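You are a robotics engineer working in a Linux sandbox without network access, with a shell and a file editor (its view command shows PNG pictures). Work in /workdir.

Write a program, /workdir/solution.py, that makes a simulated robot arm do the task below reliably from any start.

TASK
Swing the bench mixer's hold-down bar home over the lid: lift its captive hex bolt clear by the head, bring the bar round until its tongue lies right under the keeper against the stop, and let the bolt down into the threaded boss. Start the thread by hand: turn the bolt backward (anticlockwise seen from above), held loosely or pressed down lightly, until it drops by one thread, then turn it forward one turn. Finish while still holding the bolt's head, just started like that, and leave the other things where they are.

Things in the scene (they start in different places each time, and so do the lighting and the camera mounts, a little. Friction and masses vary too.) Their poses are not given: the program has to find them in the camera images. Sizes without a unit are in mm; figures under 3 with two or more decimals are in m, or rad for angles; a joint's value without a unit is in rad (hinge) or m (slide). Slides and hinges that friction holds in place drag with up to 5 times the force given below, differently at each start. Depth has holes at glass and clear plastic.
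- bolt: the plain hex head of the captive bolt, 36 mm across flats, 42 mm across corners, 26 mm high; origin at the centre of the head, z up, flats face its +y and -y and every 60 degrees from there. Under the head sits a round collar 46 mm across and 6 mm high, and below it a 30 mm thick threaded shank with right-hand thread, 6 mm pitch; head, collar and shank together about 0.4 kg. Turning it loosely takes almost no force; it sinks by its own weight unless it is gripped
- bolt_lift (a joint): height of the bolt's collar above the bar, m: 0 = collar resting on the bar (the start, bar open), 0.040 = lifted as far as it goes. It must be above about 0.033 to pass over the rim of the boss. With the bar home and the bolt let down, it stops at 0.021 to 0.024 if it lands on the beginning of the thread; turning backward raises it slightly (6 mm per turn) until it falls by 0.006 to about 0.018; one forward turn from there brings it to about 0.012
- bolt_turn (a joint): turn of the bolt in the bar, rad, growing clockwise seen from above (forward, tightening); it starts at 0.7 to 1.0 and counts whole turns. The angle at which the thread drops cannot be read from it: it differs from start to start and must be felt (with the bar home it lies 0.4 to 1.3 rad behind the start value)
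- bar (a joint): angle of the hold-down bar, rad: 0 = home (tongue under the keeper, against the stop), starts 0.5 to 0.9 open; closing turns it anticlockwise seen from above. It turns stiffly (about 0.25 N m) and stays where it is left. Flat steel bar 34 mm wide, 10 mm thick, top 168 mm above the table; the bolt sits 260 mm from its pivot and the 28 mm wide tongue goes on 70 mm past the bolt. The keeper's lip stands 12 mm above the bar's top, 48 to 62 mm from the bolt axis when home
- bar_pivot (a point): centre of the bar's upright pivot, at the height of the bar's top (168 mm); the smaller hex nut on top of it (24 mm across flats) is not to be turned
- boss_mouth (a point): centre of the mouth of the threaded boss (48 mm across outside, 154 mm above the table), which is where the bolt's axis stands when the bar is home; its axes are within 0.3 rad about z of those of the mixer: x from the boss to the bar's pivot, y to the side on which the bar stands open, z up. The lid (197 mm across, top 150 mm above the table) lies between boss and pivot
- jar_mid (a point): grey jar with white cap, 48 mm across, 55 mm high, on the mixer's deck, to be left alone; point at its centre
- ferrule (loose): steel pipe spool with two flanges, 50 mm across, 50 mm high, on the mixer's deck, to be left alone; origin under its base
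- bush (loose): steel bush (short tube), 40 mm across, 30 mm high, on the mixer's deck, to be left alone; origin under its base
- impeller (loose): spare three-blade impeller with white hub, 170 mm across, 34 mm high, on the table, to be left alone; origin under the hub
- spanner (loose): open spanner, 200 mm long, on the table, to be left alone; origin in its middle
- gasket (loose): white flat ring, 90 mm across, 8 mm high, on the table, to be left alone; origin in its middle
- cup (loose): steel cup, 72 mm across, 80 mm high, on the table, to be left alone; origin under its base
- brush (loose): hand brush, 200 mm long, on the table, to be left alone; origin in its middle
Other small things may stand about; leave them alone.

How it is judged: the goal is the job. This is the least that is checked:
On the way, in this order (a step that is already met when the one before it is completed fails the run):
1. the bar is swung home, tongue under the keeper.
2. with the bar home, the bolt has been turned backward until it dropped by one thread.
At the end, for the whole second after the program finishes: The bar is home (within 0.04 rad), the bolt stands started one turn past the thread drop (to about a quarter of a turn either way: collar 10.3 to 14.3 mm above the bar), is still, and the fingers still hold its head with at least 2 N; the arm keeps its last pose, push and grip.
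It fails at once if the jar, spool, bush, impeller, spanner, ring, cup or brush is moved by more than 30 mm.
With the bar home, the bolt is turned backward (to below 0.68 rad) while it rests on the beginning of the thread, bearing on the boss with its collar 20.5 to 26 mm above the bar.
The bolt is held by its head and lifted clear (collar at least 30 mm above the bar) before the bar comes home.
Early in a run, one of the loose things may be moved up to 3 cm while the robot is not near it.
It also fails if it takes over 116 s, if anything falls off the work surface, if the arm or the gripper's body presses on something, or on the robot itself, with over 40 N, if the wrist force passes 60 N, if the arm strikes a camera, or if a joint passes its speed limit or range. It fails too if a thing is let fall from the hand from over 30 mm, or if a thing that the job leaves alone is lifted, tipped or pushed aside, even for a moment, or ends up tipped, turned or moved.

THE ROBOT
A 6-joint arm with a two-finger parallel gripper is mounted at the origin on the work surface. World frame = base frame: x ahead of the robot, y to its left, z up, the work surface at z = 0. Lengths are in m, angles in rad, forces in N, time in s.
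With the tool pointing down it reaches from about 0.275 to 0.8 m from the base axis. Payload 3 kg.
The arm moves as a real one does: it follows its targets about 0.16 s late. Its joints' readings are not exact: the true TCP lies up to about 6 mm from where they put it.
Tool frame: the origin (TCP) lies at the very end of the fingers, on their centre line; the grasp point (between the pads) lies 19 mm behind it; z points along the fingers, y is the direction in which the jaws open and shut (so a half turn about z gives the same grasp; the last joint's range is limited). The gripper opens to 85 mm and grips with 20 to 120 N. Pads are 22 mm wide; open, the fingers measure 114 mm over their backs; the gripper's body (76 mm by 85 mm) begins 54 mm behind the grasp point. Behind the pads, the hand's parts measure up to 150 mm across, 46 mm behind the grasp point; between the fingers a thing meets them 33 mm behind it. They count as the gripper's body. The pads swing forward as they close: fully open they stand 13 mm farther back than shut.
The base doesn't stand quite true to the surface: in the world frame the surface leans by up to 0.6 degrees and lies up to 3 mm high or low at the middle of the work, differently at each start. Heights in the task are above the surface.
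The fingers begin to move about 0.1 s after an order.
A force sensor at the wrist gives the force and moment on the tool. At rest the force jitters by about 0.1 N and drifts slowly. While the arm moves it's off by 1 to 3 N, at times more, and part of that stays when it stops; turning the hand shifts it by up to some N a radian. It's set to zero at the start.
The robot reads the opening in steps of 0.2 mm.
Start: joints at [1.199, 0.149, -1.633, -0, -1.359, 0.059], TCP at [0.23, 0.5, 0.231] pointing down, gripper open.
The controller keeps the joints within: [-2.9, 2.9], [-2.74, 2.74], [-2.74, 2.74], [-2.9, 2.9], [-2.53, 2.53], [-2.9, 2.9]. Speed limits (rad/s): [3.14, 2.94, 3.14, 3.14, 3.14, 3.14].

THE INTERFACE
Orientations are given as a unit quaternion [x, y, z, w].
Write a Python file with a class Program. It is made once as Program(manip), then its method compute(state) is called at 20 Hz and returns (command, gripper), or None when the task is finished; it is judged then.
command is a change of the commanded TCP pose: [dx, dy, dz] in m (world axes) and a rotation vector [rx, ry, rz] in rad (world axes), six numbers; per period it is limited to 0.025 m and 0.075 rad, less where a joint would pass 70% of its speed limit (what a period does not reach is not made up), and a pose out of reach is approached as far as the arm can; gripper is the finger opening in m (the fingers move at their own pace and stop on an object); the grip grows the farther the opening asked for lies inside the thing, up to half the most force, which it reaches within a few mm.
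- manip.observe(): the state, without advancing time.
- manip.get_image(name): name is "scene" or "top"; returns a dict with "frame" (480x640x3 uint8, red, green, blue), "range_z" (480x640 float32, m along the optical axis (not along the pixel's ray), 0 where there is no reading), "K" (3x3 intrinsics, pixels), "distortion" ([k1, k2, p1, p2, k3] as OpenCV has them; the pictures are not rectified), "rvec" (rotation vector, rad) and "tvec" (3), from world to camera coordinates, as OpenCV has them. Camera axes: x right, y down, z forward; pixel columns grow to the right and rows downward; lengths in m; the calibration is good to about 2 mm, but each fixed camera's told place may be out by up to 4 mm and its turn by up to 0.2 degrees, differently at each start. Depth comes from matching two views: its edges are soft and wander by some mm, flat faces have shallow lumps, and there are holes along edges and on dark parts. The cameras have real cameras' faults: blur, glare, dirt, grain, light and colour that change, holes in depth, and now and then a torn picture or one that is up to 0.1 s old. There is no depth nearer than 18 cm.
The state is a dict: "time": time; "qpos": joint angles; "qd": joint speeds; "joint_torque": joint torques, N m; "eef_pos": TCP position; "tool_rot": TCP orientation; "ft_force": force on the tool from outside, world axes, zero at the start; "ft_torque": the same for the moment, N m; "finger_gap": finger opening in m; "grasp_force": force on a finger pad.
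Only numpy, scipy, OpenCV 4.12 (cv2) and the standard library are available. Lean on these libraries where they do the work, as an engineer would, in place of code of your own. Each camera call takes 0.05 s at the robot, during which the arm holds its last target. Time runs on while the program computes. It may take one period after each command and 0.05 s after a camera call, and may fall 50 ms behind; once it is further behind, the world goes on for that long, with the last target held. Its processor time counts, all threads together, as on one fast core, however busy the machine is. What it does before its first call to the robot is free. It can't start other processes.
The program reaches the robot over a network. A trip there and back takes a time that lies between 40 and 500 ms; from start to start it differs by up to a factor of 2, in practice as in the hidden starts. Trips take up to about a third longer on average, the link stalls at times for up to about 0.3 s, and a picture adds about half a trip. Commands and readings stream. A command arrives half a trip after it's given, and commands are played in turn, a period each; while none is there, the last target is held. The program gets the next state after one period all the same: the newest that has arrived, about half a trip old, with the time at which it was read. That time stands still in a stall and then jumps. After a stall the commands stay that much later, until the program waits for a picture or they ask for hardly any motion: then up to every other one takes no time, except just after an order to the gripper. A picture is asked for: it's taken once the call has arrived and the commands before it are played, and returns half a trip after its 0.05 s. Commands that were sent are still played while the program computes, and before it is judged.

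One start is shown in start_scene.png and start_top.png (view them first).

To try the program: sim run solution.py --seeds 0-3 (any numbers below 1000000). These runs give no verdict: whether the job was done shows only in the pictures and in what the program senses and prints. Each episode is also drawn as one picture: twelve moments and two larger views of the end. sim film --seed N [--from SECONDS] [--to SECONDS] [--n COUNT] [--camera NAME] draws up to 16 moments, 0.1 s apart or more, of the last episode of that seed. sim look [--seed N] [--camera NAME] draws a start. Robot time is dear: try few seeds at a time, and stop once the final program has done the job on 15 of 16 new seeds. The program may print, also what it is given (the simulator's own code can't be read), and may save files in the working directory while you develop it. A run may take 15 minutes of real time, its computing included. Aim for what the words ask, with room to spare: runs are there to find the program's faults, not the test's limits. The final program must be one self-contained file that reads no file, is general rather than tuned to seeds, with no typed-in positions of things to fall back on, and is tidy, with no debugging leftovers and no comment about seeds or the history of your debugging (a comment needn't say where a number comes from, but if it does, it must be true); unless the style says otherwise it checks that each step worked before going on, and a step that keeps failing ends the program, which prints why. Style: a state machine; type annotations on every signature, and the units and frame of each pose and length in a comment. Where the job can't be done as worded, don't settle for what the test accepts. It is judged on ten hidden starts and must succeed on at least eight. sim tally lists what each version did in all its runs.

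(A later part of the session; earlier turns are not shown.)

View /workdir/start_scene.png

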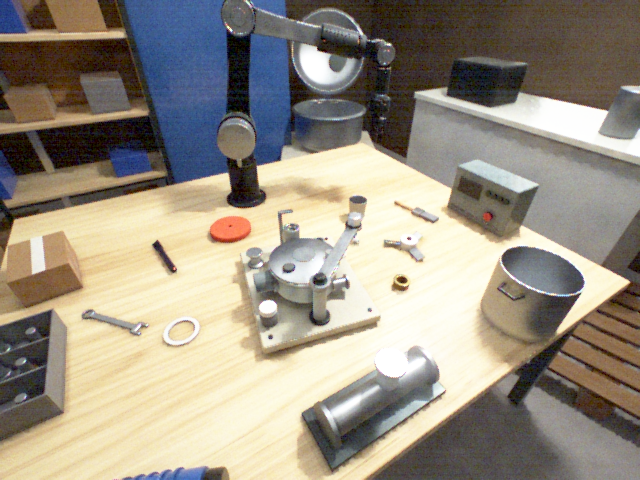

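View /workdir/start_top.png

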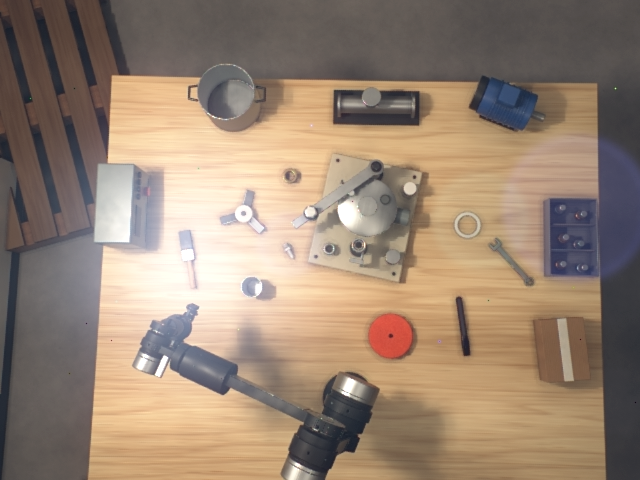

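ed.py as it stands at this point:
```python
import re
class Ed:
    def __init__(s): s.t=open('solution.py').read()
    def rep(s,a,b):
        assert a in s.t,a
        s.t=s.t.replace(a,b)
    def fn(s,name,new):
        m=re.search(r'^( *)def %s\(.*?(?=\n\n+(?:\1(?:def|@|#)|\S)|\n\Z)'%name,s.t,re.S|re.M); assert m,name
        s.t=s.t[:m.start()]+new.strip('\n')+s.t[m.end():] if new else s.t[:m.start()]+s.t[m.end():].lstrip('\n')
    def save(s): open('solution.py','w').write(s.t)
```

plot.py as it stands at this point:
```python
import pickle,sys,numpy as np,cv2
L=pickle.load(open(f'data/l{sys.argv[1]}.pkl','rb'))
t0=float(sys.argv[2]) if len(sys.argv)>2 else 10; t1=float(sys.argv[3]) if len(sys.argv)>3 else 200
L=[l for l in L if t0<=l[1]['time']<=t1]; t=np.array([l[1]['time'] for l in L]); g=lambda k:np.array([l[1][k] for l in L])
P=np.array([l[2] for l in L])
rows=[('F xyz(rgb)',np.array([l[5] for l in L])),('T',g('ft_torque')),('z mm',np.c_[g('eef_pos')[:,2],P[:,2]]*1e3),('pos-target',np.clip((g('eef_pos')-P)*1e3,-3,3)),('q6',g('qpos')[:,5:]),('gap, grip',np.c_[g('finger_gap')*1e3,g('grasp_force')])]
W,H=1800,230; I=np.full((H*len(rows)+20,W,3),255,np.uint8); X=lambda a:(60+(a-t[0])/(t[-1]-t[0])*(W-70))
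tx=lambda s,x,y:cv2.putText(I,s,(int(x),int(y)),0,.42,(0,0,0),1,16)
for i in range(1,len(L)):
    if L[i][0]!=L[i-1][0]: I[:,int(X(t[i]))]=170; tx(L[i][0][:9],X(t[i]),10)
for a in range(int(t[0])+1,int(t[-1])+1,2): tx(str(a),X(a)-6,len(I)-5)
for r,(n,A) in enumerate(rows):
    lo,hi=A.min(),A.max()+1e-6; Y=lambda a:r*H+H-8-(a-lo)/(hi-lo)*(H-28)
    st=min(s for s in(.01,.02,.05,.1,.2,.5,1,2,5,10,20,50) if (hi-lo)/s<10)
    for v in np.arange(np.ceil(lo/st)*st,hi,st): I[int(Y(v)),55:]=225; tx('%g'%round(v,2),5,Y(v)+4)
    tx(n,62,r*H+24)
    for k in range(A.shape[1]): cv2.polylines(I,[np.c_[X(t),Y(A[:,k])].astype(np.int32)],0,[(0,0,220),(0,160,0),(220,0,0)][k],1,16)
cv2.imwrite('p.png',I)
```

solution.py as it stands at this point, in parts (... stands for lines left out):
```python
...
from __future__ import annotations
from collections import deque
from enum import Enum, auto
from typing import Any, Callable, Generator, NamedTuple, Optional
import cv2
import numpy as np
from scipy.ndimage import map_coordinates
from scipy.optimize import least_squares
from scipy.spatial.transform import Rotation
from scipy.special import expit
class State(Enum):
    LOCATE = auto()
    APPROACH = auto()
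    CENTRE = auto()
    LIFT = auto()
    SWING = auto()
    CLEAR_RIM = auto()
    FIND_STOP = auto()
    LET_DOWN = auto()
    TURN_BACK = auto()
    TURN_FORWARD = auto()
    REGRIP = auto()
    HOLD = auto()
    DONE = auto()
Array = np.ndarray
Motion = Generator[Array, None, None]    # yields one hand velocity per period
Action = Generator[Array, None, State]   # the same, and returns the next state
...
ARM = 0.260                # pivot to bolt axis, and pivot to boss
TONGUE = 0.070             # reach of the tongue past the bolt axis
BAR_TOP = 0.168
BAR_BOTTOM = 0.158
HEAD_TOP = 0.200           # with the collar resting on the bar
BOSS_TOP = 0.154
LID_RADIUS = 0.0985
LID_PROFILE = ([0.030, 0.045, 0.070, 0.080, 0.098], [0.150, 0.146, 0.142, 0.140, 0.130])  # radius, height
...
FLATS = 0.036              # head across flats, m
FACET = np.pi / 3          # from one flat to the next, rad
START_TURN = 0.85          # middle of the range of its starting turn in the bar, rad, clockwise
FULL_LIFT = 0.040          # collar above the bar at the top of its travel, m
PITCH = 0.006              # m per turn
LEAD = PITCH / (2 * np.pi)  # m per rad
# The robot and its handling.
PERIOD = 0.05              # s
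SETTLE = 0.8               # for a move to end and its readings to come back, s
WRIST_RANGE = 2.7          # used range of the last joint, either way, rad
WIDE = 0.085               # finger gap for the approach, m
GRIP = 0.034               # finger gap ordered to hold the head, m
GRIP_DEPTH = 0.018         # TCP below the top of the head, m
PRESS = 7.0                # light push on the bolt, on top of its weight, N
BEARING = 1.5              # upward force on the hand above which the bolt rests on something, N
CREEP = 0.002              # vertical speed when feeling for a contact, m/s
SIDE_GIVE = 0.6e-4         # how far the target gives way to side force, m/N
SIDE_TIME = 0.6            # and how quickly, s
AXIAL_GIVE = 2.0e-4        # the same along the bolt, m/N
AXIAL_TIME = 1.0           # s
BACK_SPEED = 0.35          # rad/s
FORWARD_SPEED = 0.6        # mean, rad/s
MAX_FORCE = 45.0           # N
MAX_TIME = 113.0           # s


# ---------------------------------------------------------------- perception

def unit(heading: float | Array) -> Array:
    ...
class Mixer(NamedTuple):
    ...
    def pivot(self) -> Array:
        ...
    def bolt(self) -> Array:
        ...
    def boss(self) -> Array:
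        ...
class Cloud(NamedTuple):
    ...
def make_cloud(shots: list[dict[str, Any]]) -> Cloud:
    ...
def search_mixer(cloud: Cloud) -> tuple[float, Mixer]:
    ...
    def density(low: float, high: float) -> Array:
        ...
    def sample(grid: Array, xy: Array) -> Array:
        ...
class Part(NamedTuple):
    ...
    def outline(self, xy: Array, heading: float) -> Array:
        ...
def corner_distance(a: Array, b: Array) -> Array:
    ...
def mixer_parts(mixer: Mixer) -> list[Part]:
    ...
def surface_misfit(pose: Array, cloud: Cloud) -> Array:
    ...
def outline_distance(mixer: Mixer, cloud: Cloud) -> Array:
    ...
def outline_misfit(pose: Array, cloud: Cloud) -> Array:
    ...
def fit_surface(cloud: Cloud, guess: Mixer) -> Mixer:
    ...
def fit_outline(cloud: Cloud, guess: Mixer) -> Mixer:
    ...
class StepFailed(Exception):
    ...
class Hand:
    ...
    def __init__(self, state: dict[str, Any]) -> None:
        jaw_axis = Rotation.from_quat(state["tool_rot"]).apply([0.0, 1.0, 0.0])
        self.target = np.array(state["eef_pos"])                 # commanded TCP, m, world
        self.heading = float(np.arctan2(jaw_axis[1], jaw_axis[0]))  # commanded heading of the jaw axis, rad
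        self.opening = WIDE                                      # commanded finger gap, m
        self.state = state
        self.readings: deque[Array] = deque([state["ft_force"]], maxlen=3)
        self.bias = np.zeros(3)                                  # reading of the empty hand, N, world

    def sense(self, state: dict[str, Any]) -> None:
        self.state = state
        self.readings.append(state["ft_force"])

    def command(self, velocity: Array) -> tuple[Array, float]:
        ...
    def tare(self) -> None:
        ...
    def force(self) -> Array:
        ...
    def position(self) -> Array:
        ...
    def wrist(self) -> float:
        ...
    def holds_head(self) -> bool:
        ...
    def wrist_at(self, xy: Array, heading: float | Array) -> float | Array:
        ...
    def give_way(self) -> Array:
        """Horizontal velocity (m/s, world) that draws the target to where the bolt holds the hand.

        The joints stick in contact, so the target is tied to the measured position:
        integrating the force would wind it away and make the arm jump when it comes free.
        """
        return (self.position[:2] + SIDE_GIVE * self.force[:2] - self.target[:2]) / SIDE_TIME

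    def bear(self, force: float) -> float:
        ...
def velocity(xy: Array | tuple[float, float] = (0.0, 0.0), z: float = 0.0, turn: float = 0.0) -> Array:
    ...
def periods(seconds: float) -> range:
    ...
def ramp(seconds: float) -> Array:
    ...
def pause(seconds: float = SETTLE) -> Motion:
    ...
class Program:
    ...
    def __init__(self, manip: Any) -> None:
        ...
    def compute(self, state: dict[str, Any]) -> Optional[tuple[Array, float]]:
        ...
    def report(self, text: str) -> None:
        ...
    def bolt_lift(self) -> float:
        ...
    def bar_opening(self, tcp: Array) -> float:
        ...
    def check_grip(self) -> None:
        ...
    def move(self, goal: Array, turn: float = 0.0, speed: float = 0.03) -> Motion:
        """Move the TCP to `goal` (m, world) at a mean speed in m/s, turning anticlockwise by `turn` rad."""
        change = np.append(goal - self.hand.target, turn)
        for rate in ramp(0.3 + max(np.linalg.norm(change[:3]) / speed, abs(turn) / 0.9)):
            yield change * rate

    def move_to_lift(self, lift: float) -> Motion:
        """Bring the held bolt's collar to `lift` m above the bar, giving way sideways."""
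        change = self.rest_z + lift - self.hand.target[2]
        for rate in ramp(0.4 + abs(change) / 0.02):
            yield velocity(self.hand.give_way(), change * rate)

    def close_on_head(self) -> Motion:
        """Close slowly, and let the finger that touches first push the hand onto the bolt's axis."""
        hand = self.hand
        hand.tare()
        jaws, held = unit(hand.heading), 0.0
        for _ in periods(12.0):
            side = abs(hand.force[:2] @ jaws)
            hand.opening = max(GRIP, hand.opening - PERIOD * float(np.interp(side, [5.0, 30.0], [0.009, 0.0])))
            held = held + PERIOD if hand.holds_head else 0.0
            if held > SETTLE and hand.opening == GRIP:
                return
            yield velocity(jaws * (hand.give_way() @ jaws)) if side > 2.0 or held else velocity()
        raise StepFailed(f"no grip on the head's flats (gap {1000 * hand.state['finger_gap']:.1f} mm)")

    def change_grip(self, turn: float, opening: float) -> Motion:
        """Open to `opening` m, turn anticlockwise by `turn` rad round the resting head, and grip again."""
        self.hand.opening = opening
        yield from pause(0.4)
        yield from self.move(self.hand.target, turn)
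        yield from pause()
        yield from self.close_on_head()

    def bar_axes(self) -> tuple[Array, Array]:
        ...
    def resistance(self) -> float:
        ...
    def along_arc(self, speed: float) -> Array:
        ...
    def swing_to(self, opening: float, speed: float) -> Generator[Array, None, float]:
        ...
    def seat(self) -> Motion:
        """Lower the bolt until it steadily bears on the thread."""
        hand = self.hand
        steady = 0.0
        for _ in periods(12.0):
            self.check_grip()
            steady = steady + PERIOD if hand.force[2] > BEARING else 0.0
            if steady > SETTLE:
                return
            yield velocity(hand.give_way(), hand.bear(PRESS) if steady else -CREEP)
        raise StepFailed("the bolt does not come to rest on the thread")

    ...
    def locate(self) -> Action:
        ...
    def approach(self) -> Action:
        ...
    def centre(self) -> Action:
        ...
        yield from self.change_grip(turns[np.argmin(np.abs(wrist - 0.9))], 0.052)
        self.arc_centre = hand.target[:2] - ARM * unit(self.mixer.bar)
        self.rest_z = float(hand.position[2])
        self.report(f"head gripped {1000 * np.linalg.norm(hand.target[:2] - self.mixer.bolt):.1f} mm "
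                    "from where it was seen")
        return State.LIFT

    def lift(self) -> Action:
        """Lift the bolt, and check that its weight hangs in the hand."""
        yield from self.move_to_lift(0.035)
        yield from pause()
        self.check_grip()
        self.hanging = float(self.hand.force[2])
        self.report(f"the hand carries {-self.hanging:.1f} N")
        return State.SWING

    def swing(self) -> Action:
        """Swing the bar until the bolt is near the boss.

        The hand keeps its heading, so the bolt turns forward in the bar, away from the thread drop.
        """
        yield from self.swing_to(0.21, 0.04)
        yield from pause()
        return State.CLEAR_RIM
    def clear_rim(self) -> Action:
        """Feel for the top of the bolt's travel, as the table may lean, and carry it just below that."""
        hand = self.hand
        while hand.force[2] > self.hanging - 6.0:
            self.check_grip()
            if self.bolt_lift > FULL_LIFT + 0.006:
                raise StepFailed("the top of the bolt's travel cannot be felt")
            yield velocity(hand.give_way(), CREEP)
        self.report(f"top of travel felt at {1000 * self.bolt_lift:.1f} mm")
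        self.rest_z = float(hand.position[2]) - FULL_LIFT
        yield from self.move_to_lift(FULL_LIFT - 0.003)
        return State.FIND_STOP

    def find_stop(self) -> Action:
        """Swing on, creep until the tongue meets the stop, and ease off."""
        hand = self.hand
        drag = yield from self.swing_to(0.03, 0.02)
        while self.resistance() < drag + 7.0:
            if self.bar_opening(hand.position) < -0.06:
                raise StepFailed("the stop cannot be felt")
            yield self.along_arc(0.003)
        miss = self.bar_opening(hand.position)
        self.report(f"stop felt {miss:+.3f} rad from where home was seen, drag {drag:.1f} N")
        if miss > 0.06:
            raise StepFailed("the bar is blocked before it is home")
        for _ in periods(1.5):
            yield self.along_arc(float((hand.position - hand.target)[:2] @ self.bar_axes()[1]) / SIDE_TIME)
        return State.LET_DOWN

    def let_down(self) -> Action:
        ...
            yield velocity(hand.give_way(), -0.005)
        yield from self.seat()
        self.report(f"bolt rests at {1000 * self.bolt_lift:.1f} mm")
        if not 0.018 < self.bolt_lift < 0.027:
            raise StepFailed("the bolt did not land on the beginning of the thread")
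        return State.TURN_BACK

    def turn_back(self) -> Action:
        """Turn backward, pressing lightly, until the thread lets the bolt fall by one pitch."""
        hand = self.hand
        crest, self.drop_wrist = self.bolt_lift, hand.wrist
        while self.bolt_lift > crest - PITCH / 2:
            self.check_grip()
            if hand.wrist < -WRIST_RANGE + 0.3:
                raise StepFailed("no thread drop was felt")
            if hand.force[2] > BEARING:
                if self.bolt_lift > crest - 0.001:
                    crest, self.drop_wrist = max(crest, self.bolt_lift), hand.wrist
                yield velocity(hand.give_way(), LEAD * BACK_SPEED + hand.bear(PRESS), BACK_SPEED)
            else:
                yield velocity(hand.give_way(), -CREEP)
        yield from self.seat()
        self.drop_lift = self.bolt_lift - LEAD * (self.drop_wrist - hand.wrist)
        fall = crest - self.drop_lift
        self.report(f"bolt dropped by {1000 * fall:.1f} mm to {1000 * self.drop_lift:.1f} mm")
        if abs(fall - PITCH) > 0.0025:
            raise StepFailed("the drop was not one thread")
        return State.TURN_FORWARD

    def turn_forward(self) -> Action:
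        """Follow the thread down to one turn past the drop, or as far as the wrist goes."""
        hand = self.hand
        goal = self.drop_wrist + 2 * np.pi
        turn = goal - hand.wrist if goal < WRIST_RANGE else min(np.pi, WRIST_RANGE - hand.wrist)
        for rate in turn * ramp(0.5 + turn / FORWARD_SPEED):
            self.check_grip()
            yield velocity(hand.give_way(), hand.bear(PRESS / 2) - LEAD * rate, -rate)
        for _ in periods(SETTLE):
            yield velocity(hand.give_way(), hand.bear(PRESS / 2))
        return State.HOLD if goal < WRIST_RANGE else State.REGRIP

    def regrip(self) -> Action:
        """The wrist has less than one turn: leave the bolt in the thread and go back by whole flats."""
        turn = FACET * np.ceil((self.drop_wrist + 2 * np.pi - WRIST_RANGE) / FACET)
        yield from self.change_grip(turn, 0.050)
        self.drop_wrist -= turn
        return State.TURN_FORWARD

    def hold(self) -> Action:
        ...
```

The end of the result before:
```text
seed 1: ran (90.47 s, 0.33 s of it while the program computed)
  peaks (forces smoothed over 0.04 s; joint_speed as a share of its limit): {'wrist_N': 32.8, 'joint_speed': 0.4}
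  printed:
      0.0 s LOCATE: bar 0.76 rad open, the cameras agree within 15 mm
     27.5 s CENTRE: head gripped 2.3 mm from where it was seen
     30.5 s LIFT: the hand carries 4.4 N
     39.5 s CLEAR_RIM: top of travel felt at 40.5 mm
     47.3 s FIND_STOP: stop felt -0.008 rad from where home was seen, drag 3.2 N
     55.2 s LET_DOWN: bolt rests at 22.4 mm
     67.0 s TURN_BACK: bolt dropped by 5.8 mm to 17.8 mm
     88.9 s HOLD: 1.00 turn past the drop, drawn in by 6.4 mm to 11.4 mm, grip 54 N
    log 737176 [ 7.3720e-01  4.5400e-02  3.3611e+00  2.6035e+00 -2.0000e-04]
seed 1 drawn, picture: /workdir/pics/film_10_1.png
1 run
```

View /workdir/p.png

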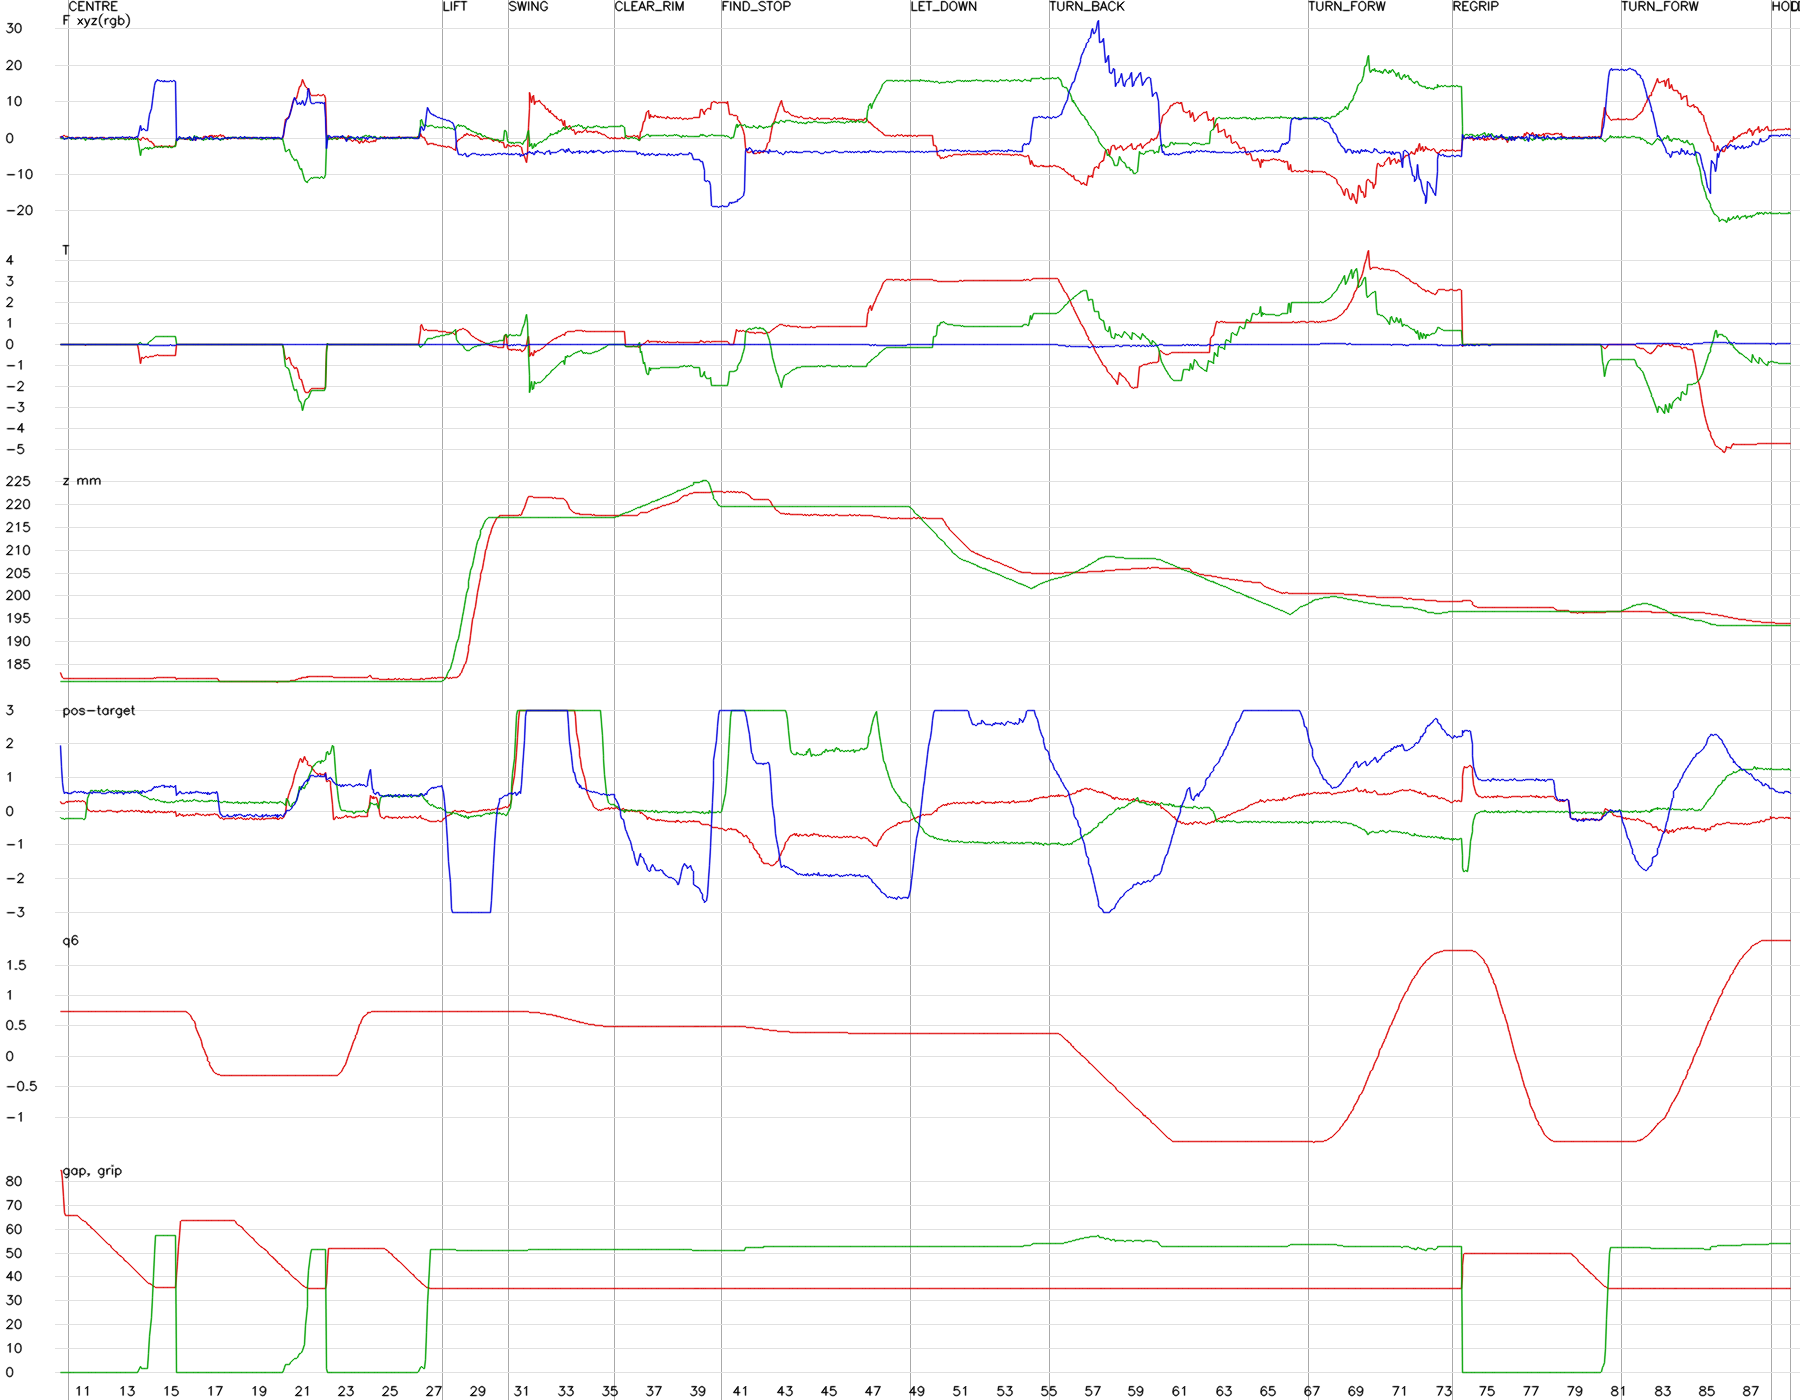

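```bash
cd /workdir; python3 - <<'E'
from ed import *
e=Ed()
e.rep('''        self.state = state
        self.readings: deque''','''        self.lean = np.zeros(2)                                  # standing push when giving way, m, world
        self.state = state
        self.readings: deque''')
e.rep("(self.position[:2] + SIDE_GIVE","(self.position[:2] + self.lean + SIDE_GIVE")
e.fn('bear','''
    def press(self, direction: int = 0) -> float:
        """Vertical velocity (m/s) that likewise keeps a light push on a bolt that rises (1), rests or sinks (-1)."""
        offset = AXIAL_GIVE * (self.force[2] - PRESS) + STICTION * direction
        return float(self.position[2] + offset - self.target[2]) / AXIAL_TIME
''')
e.rep("PRESS = 7.0 ","PRESS = 10.0")
e.rep("AXIAL_TIME = 1.0           # s\n","AXIAL_TIME = 0.7           # s\nSTICTION = 0.002           # lead of the target that overcomes the joints' friction, m\n")
e.rep("SIDE_GIVE = 0.6e-4","SIDE_GIVE = 0.8e-4")
e.rep("FORWARD_SPEED = 0.6 ","FORWARD_SPEED = 0.7 ")
e.rep("abs(turn) / 0.9","abs(turn) / 0.95")
e.rep("hand.bear(PRESS) if steady","hand.press() if steady")
e.rep("if steady > SETTLE:","if steady > 0.5:")
e.fn('close_on_head','''
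    def close_fingers(self) -> Motion:
        """Close slowly, and let the finger that touches first push the hand onto the bolt's axis."""
        hand = self.hand
        hand.tare()
        jaws, shut = unit(hand.heading), 0.0
        while shut < (SETTLE if hand.holds_head else 2.0):
            side = abs(hand.force[:2] @ jaws)
            hand.opening = max(GRIP, hand.opening - PERIOD * float(np.interp(side, [5.0, 28.0], [0.009, 0.001])))
            shut += PERIOD if hand.opening == GRIP else 0.0
            yield velocity(jaws * (hand.give_way() @ jaws)) if side > 2.0 or shut else velocity()

    def close_on_head(self) -> Motion:
        """Grip two flats; after a grip on the collar try higher up, after one on the corners, turned."""
        hand = self.hand
        for tries_left in (2, 1, 0):
            yield from self.close_fingers()
            gap = hand.state["finger_gap"]
            if hand.holds_head:
                return
            if gap < FLATS or not tries_left:
                raise StepFailed(f"no grip on the head's flats (gap {1000 * gap:.1f} mm)")
            rise, turn = (0.005, 0.0) if gap > 0.043 else (0.0, -FACET / 3)
            hand.opening = gap + 0.008
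            yield from pause(0.4)
            yield from self.move(hand.target + [0.0, 0.0, rise], turn)
            yield from pause()
''')
e.fn('lift','''
    def lift(self) -> Action:
        """Lift the bolt by its head, and note its weight."""
        yield from self.move_to_lift(0.035)
        yield from pause()
        self.check_grip()
        if self.bolt_lift < 0.025:
            raise StepFailed("the bolt does not come up")
        self.hanging = float(self.hand.force[2])
        self.report(f"the hand carries {-self.hanging:.1f} N")
        return State.SWING
''')
e.rep("FULL_LIFT - 0.003","FULL_LIFT - 0.0015")
e.rep("FULL_LIFT + 0.006","FULL_LIFT + 0.008")
e.rep('''        for _ in periods(1.5):
            yield self.along_arc(float((hand.position - hand.target)[:2] @ self.bar_axes()[1]) / SIDE_TIME)
''','''        hand.lean = 0.0007 * self.bar_axes()[1]
''')
e.rep("meets the stop, and ease off.","meets the stop, and from then on lean gently against it.")
e.fn('turn_back','''
    def turn_back(self) -> Action:
        """Turn backward, pressing lightly; when the thread stops bearing, stop turning and follow the bolt down."""
        hand = self.hand
        crest, self.drop_wrist = self.bolt_lift, hand.wrist
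        start = hand.heading
        while self.bolt_lift > crest - PITCH / 2:
            self.check_grip()
            if hand.wrist < -WRIST_RANGE + 0.2:
                raise StepFailed("no thread drop was felt")
            if hand.force[2] > BEARING:
                crest, self.drop_wrist = max(crest, self.bolt_lift), hand.wrist
                speed = min(np.interp(hand.heading - start, [0.2, 0.6], [0.15, BACK_SPEED]),
                            np.interp(hand.force[2], [1.5 * PRESS, 2.5 * PRESS], [BACK_SPEED, 0.1]))
                yield velocity(hand.give_way(), LEAD * speed + hand.press(1), speed)
            else:
                yield velocity(hand.give_way(), -1.5 * CREEP)
        yield from self.seat()
        self.drop_lift = self.bolt_lift - LEAD * (self.drop_wrist - hand.wrist)
        fall = crest - self.drop_lift
        self.report(f"after {hand.heading - start:.2f} rad the bolt dropped by {1000 * fall:.1f} mm "
                    f"to {1000 * self.drop_lift:.1f} mm")
        if abs(fall - PITCH) > 0.0025:
            raise StepFailed("the drop was not one thread")
        return State.TURN_FORWARD
''')
e.rep("hand.bear(PRESS / 2) - LEAD","hand.press(-1) - LEAD")
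e.rep('''        for _ in periods(SETTLE):
            yield velocity(hand.give_way(), hand.bear(PRESS / 2))
''','''        for _ in periods(0.4):
            yield velocity(hand.give_way(), hand.press(-1))
        yield from self.seat()
''')
e.rep('''        yield from self.change_grip(turn, 0.050)
''','''        lift = self.bolt_lift
        yield from self.move(self.hand.position + [0.0, 0.0, 0.0005])
        yield from self.change_grip(turn, 0.050)
        self.rest_z = float(self.hand.position[2]) - lift
''')
e.save()
E
grep -n "\.bear(" solution.py
cat > probetail.py <<'E'

MAX_TIME=200
_Q=Program
class Program(_Q):
    def hold(s):
        try: yield from _Q.hold(s)
        except StepFailed as f: print(f)
        h=s.hand; p=h.position.copy(); h.opening=0.05
        yield from pause(0.4); yield from s.move(p+[0,0,0.028],speed=.08); h.opening=0.0; yield from pause(0.7)
        zs=[]
        for k in (0,1):
            h.tare()
            while h.force[2]<2.5: yield velocity(z=-0.003)
            zs.append(h.position[2]); s.report(f'touch {zs[-1]:.4f} above grip {zs[-1]-p[2]:.4f}')
            if k==0:
                yield from s.move(h.target+[0,0,0.007],speed=.1)
                xy=p[:2]-0.055*unit(s.mixer.home)
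                yield from s.move(np.r_[xy,h.target[2]],speed=.1); yield from s.move(np.r_[xy,zs[0]-0.038],speed=.08); yield from pause(.6)
        print('PROBED collar height',1000*(zs[0]-zs[1])-32)
        return State.DONE
E
cat solution.py logtail.py probetail.py > dev.py; sim run dev.py --seeds 2-3 | tee out; python3 plot.py $(awk '$1=="log"{print $2;exit}' out)
```

View /workdir/p.png

```text
seed 2: ran (112.74 s, 0.22 s of it while the program computed)
  peaks (forces smoothed over 0.04 s; joint_speed as a share of its limit): {'wrist_N': 44.88, 'joint_speed': 0.42}
  printed:
      0.0 s LOCATE: bar 0.85 rad open, the cameras agree within 9 mm
     29.1 s CENTRE: head gripped 4.6 mm from where it was seen
     32.2 s LIFT: the hand carries 5.0 N
     40.4 s CLEAR_RIM: top of travel felt at 38.9 mm
     50.5 s FIND_STOP: stop felt -0.019 rad from where home was seen, drag 4.0 N
     61.9 s LET_DOWN: bolt rests at 22.0 mm
     77.9 s TURN_BACK: after 1.72 rad the bolt dropped by 5.8 mm to 17.5 mm
     99.7 s HOLD: 1.00 turn past the drop, drawn in by 6.1 mm to 11.4 mm, grip 52 N
    105.6 s HOLD: touch 0.2128 above grip 0.0182
    111.1 s HOLD: touch 0.1690 above grip -0.0256
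    PROBED collar height 11.858785475509947
    log 727439 [ 7.2740e-01 -1.1980e-01  2.9328e+00  2.0826e+00 -3.0000e-04]
seed 3: ran (114.17 s, 0.17 s of it while the program computed)
  peaks (forces smoothed over 0.04 s; joint_speed as a share of its limit): {'wrist_N': 39.69, 'joint_speed': 0.42}
  printed:
      0.0 s LOCATE: bar 0.83 rad open, the cameras agree within 3 mm
     27.9 s CENTRE: head gripped 4.2 mm from where it was seen
     30.9 s LIFT: the hand carries 4.4 N
     40.7 s CLEAR_RIM: top of travel felt at 38.9 mm
     48.0 s FIND_STOP: stop felt -0.003 rad from where home was seen, drag 3.1 N
     56.5 s LET_DOWN: bolt rests at 22.2 mm
     78.2 s TURN_BACK: after 1.73 rad the bolt dropped by 5.8 mm to 17.8 mm
    100.3 s HOLD: 1.00 turn past the drop, drawn in by 5.7 mm to 12.1 mm, grip 49 N
    107.1 s HOLD: touch 0.2103 above grip 0.0156
    112.5 s HOLD: touch 0.1670 above grip -0.0277
    PROBED collar height 11.275362628608953
    log 714205 [ 7.1420e-01 -1.0110e-01  3.1775e+00  2.3508e+00 -6.0000e-04]
seed 2 drawn, picture: /workdir/pics/film_12_2.png
seed 3 drawn, picture: /workdir/pics/film_12_3.png
2 run
```

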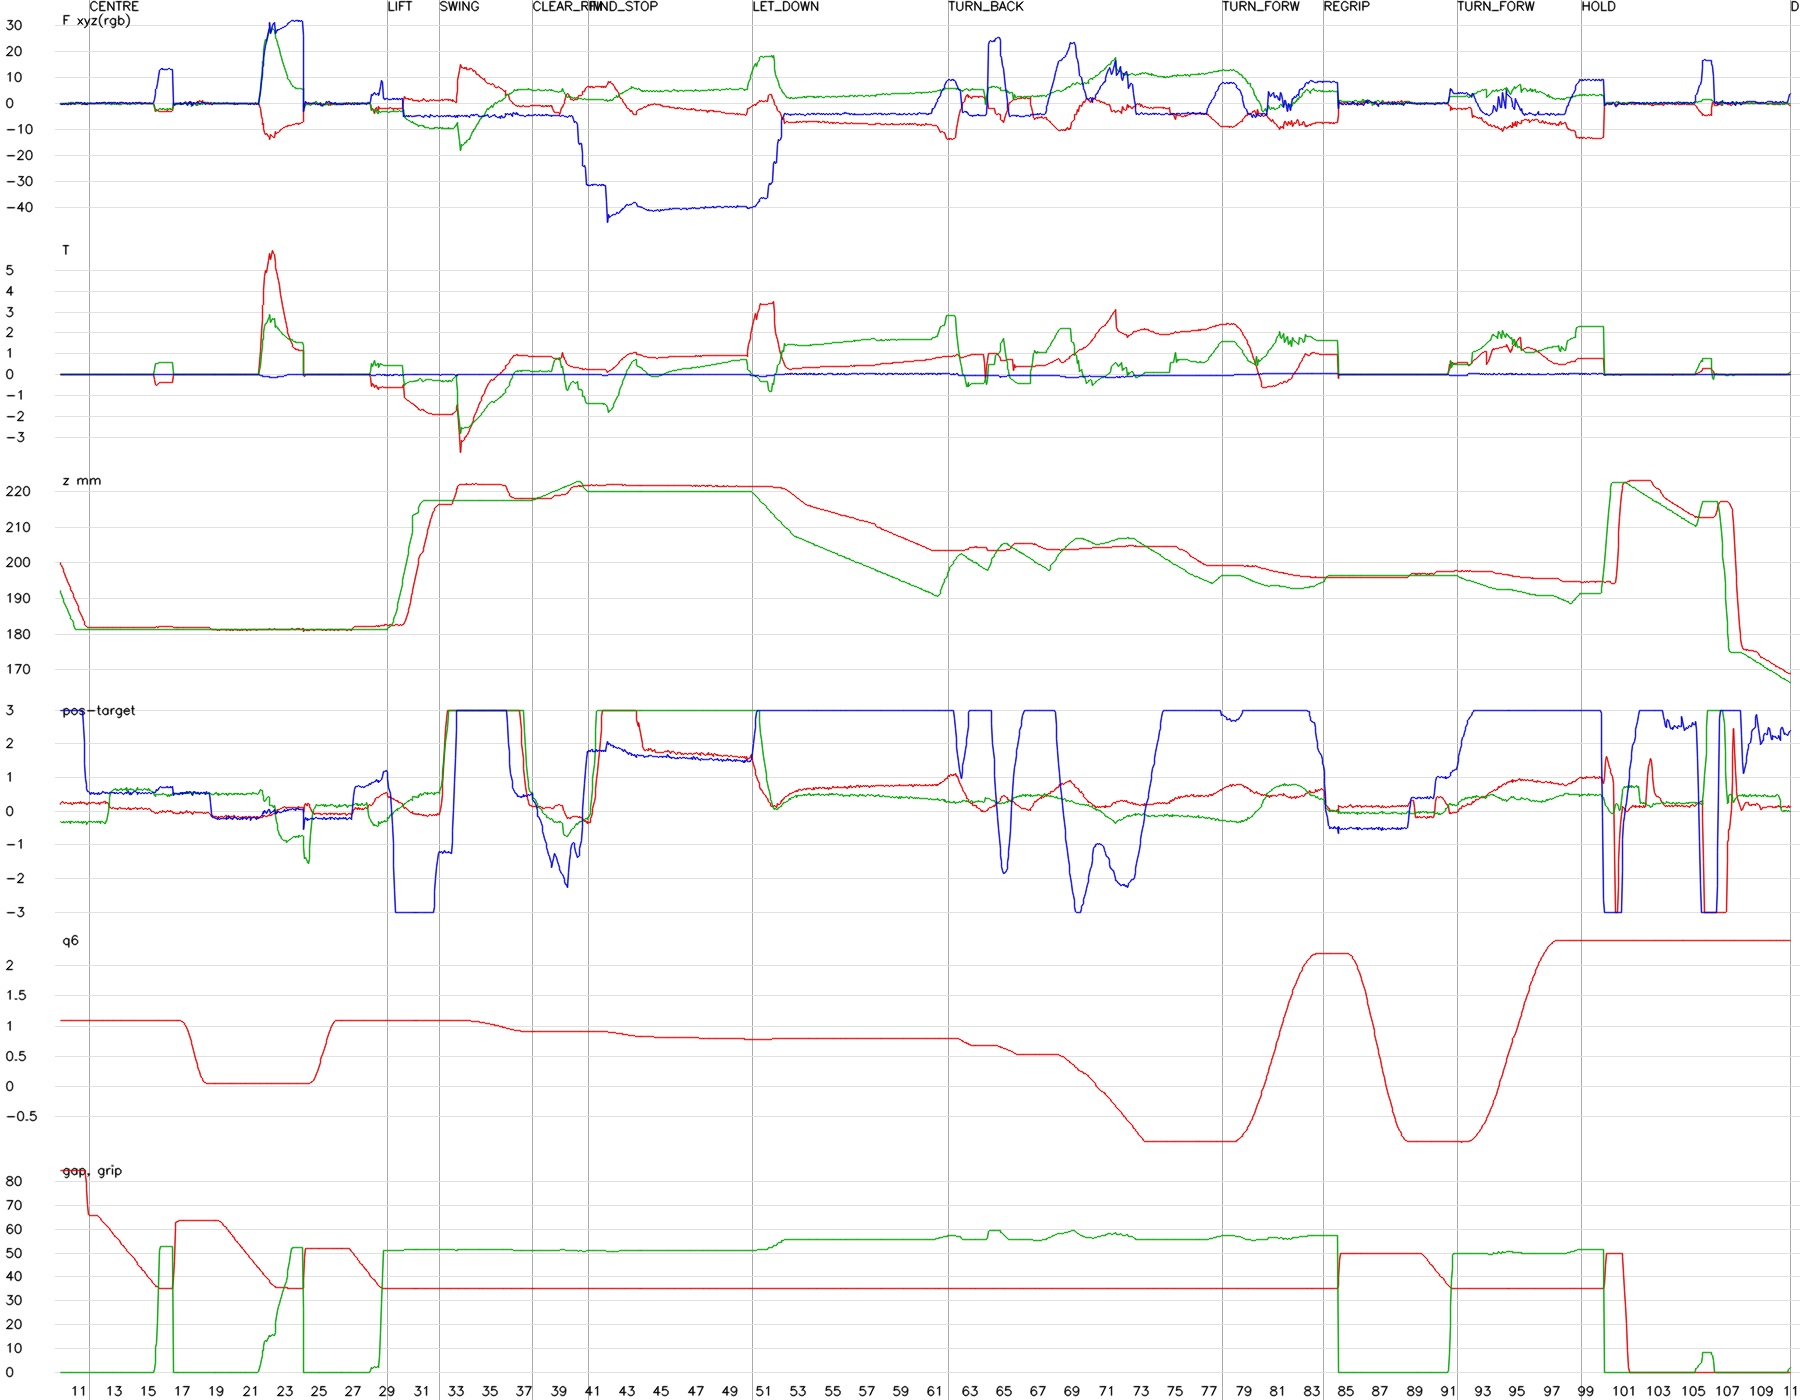

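```bash
cd /workdir; cat > kin.py <<'E'
import pickle,sys,numpy as np,glob
from scipy.optimize import least_squares
A=[l[1] for f in glob.glob('data/l*.pkl')[:4] for l in pickle.load(open(f,'rb'))[::3]]
Q=np.array([a['qpos'] for a in A]); X=np.array([a['eef_pos'] for a in A])
def fk(q,p):
    a=q[...,1]; b=a-q[...,2]; c=b-q[...,4]
    r=p[0]*np.sin(a)+p[1]*np.sin(b)+p[2]*np.sin(c); z=p[3]+p[0]*np.cos(a)+p[1]*np.cos(b)+p[2]*np.cos(c)
    return np.stack([r*np.cos(q[...,0])-p[4]*np.sin(q[...,0]),r*np.sin(q[...,0])+p[4]*np.cos(q[...,0]),z],-1)
r=least_squares(lambda p:(fk(Q,p)-X).ravel(),[.45,.5,.3,.2,-.03]); PK=r.x; print(PK,np.std(r.fun))
def full(u): return np.stack([u[:,0],u[:,1],u[:,2],0*u[:,0],u[:,1]-u[:,2]-np.pi],-1)
def ik(P,q):
    u=q[:,:3].copy()
    for _ in range(4):
        f=fk(full(u),PK); J=np.stack([(fk(full(u+1e-6*e),PK)-f)/1e-6 for e in np.eye(3)],-1); u+=np.linalg.solve(J,(P-f)[...,None])[...,0]
    return full(u)
E
python3 - <<'E'
s=open('/workdir/plot.py').read()
i=s.index('rows=['); j=s.index('W,H=')
s=s[:i]+'''from kin import ik
q=g('qpos'); qt=ik(P,q); D=int(sys.argv[4]); qt=np.r_[qt[:1].repeat(D,0),qt[:-D]]; er=np.clip((qt-q[:,:5])*1e3,-25,25); T=g('joint_torque')
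rows=[('F',np.array([l[5] for l in L])),('err 1,2,3 mrad',er[:,:3]),('err 4,5',er[:,3:]),('tau1,2,3 - median',T[:,:3]-np.median(T[:,:3],0)),('tau4,5',T[:,3:5]),('qd',np.clip(g('qd')[:,:3],-.03,.03))]
'''+s[j:]
open('/workdir/plotj.py','w').write(s)
E
python3 plotj.py 727439 19 80 10; cp p.png pj.png; python3 plot.py 714205 10 101
```

View /workdir/pj.png

View /workdir/p.png

```text
[ 0.37684233  0.50429685  0.31861721  0.28301624 -0.0323082 ] 0.00023438308329874928
```

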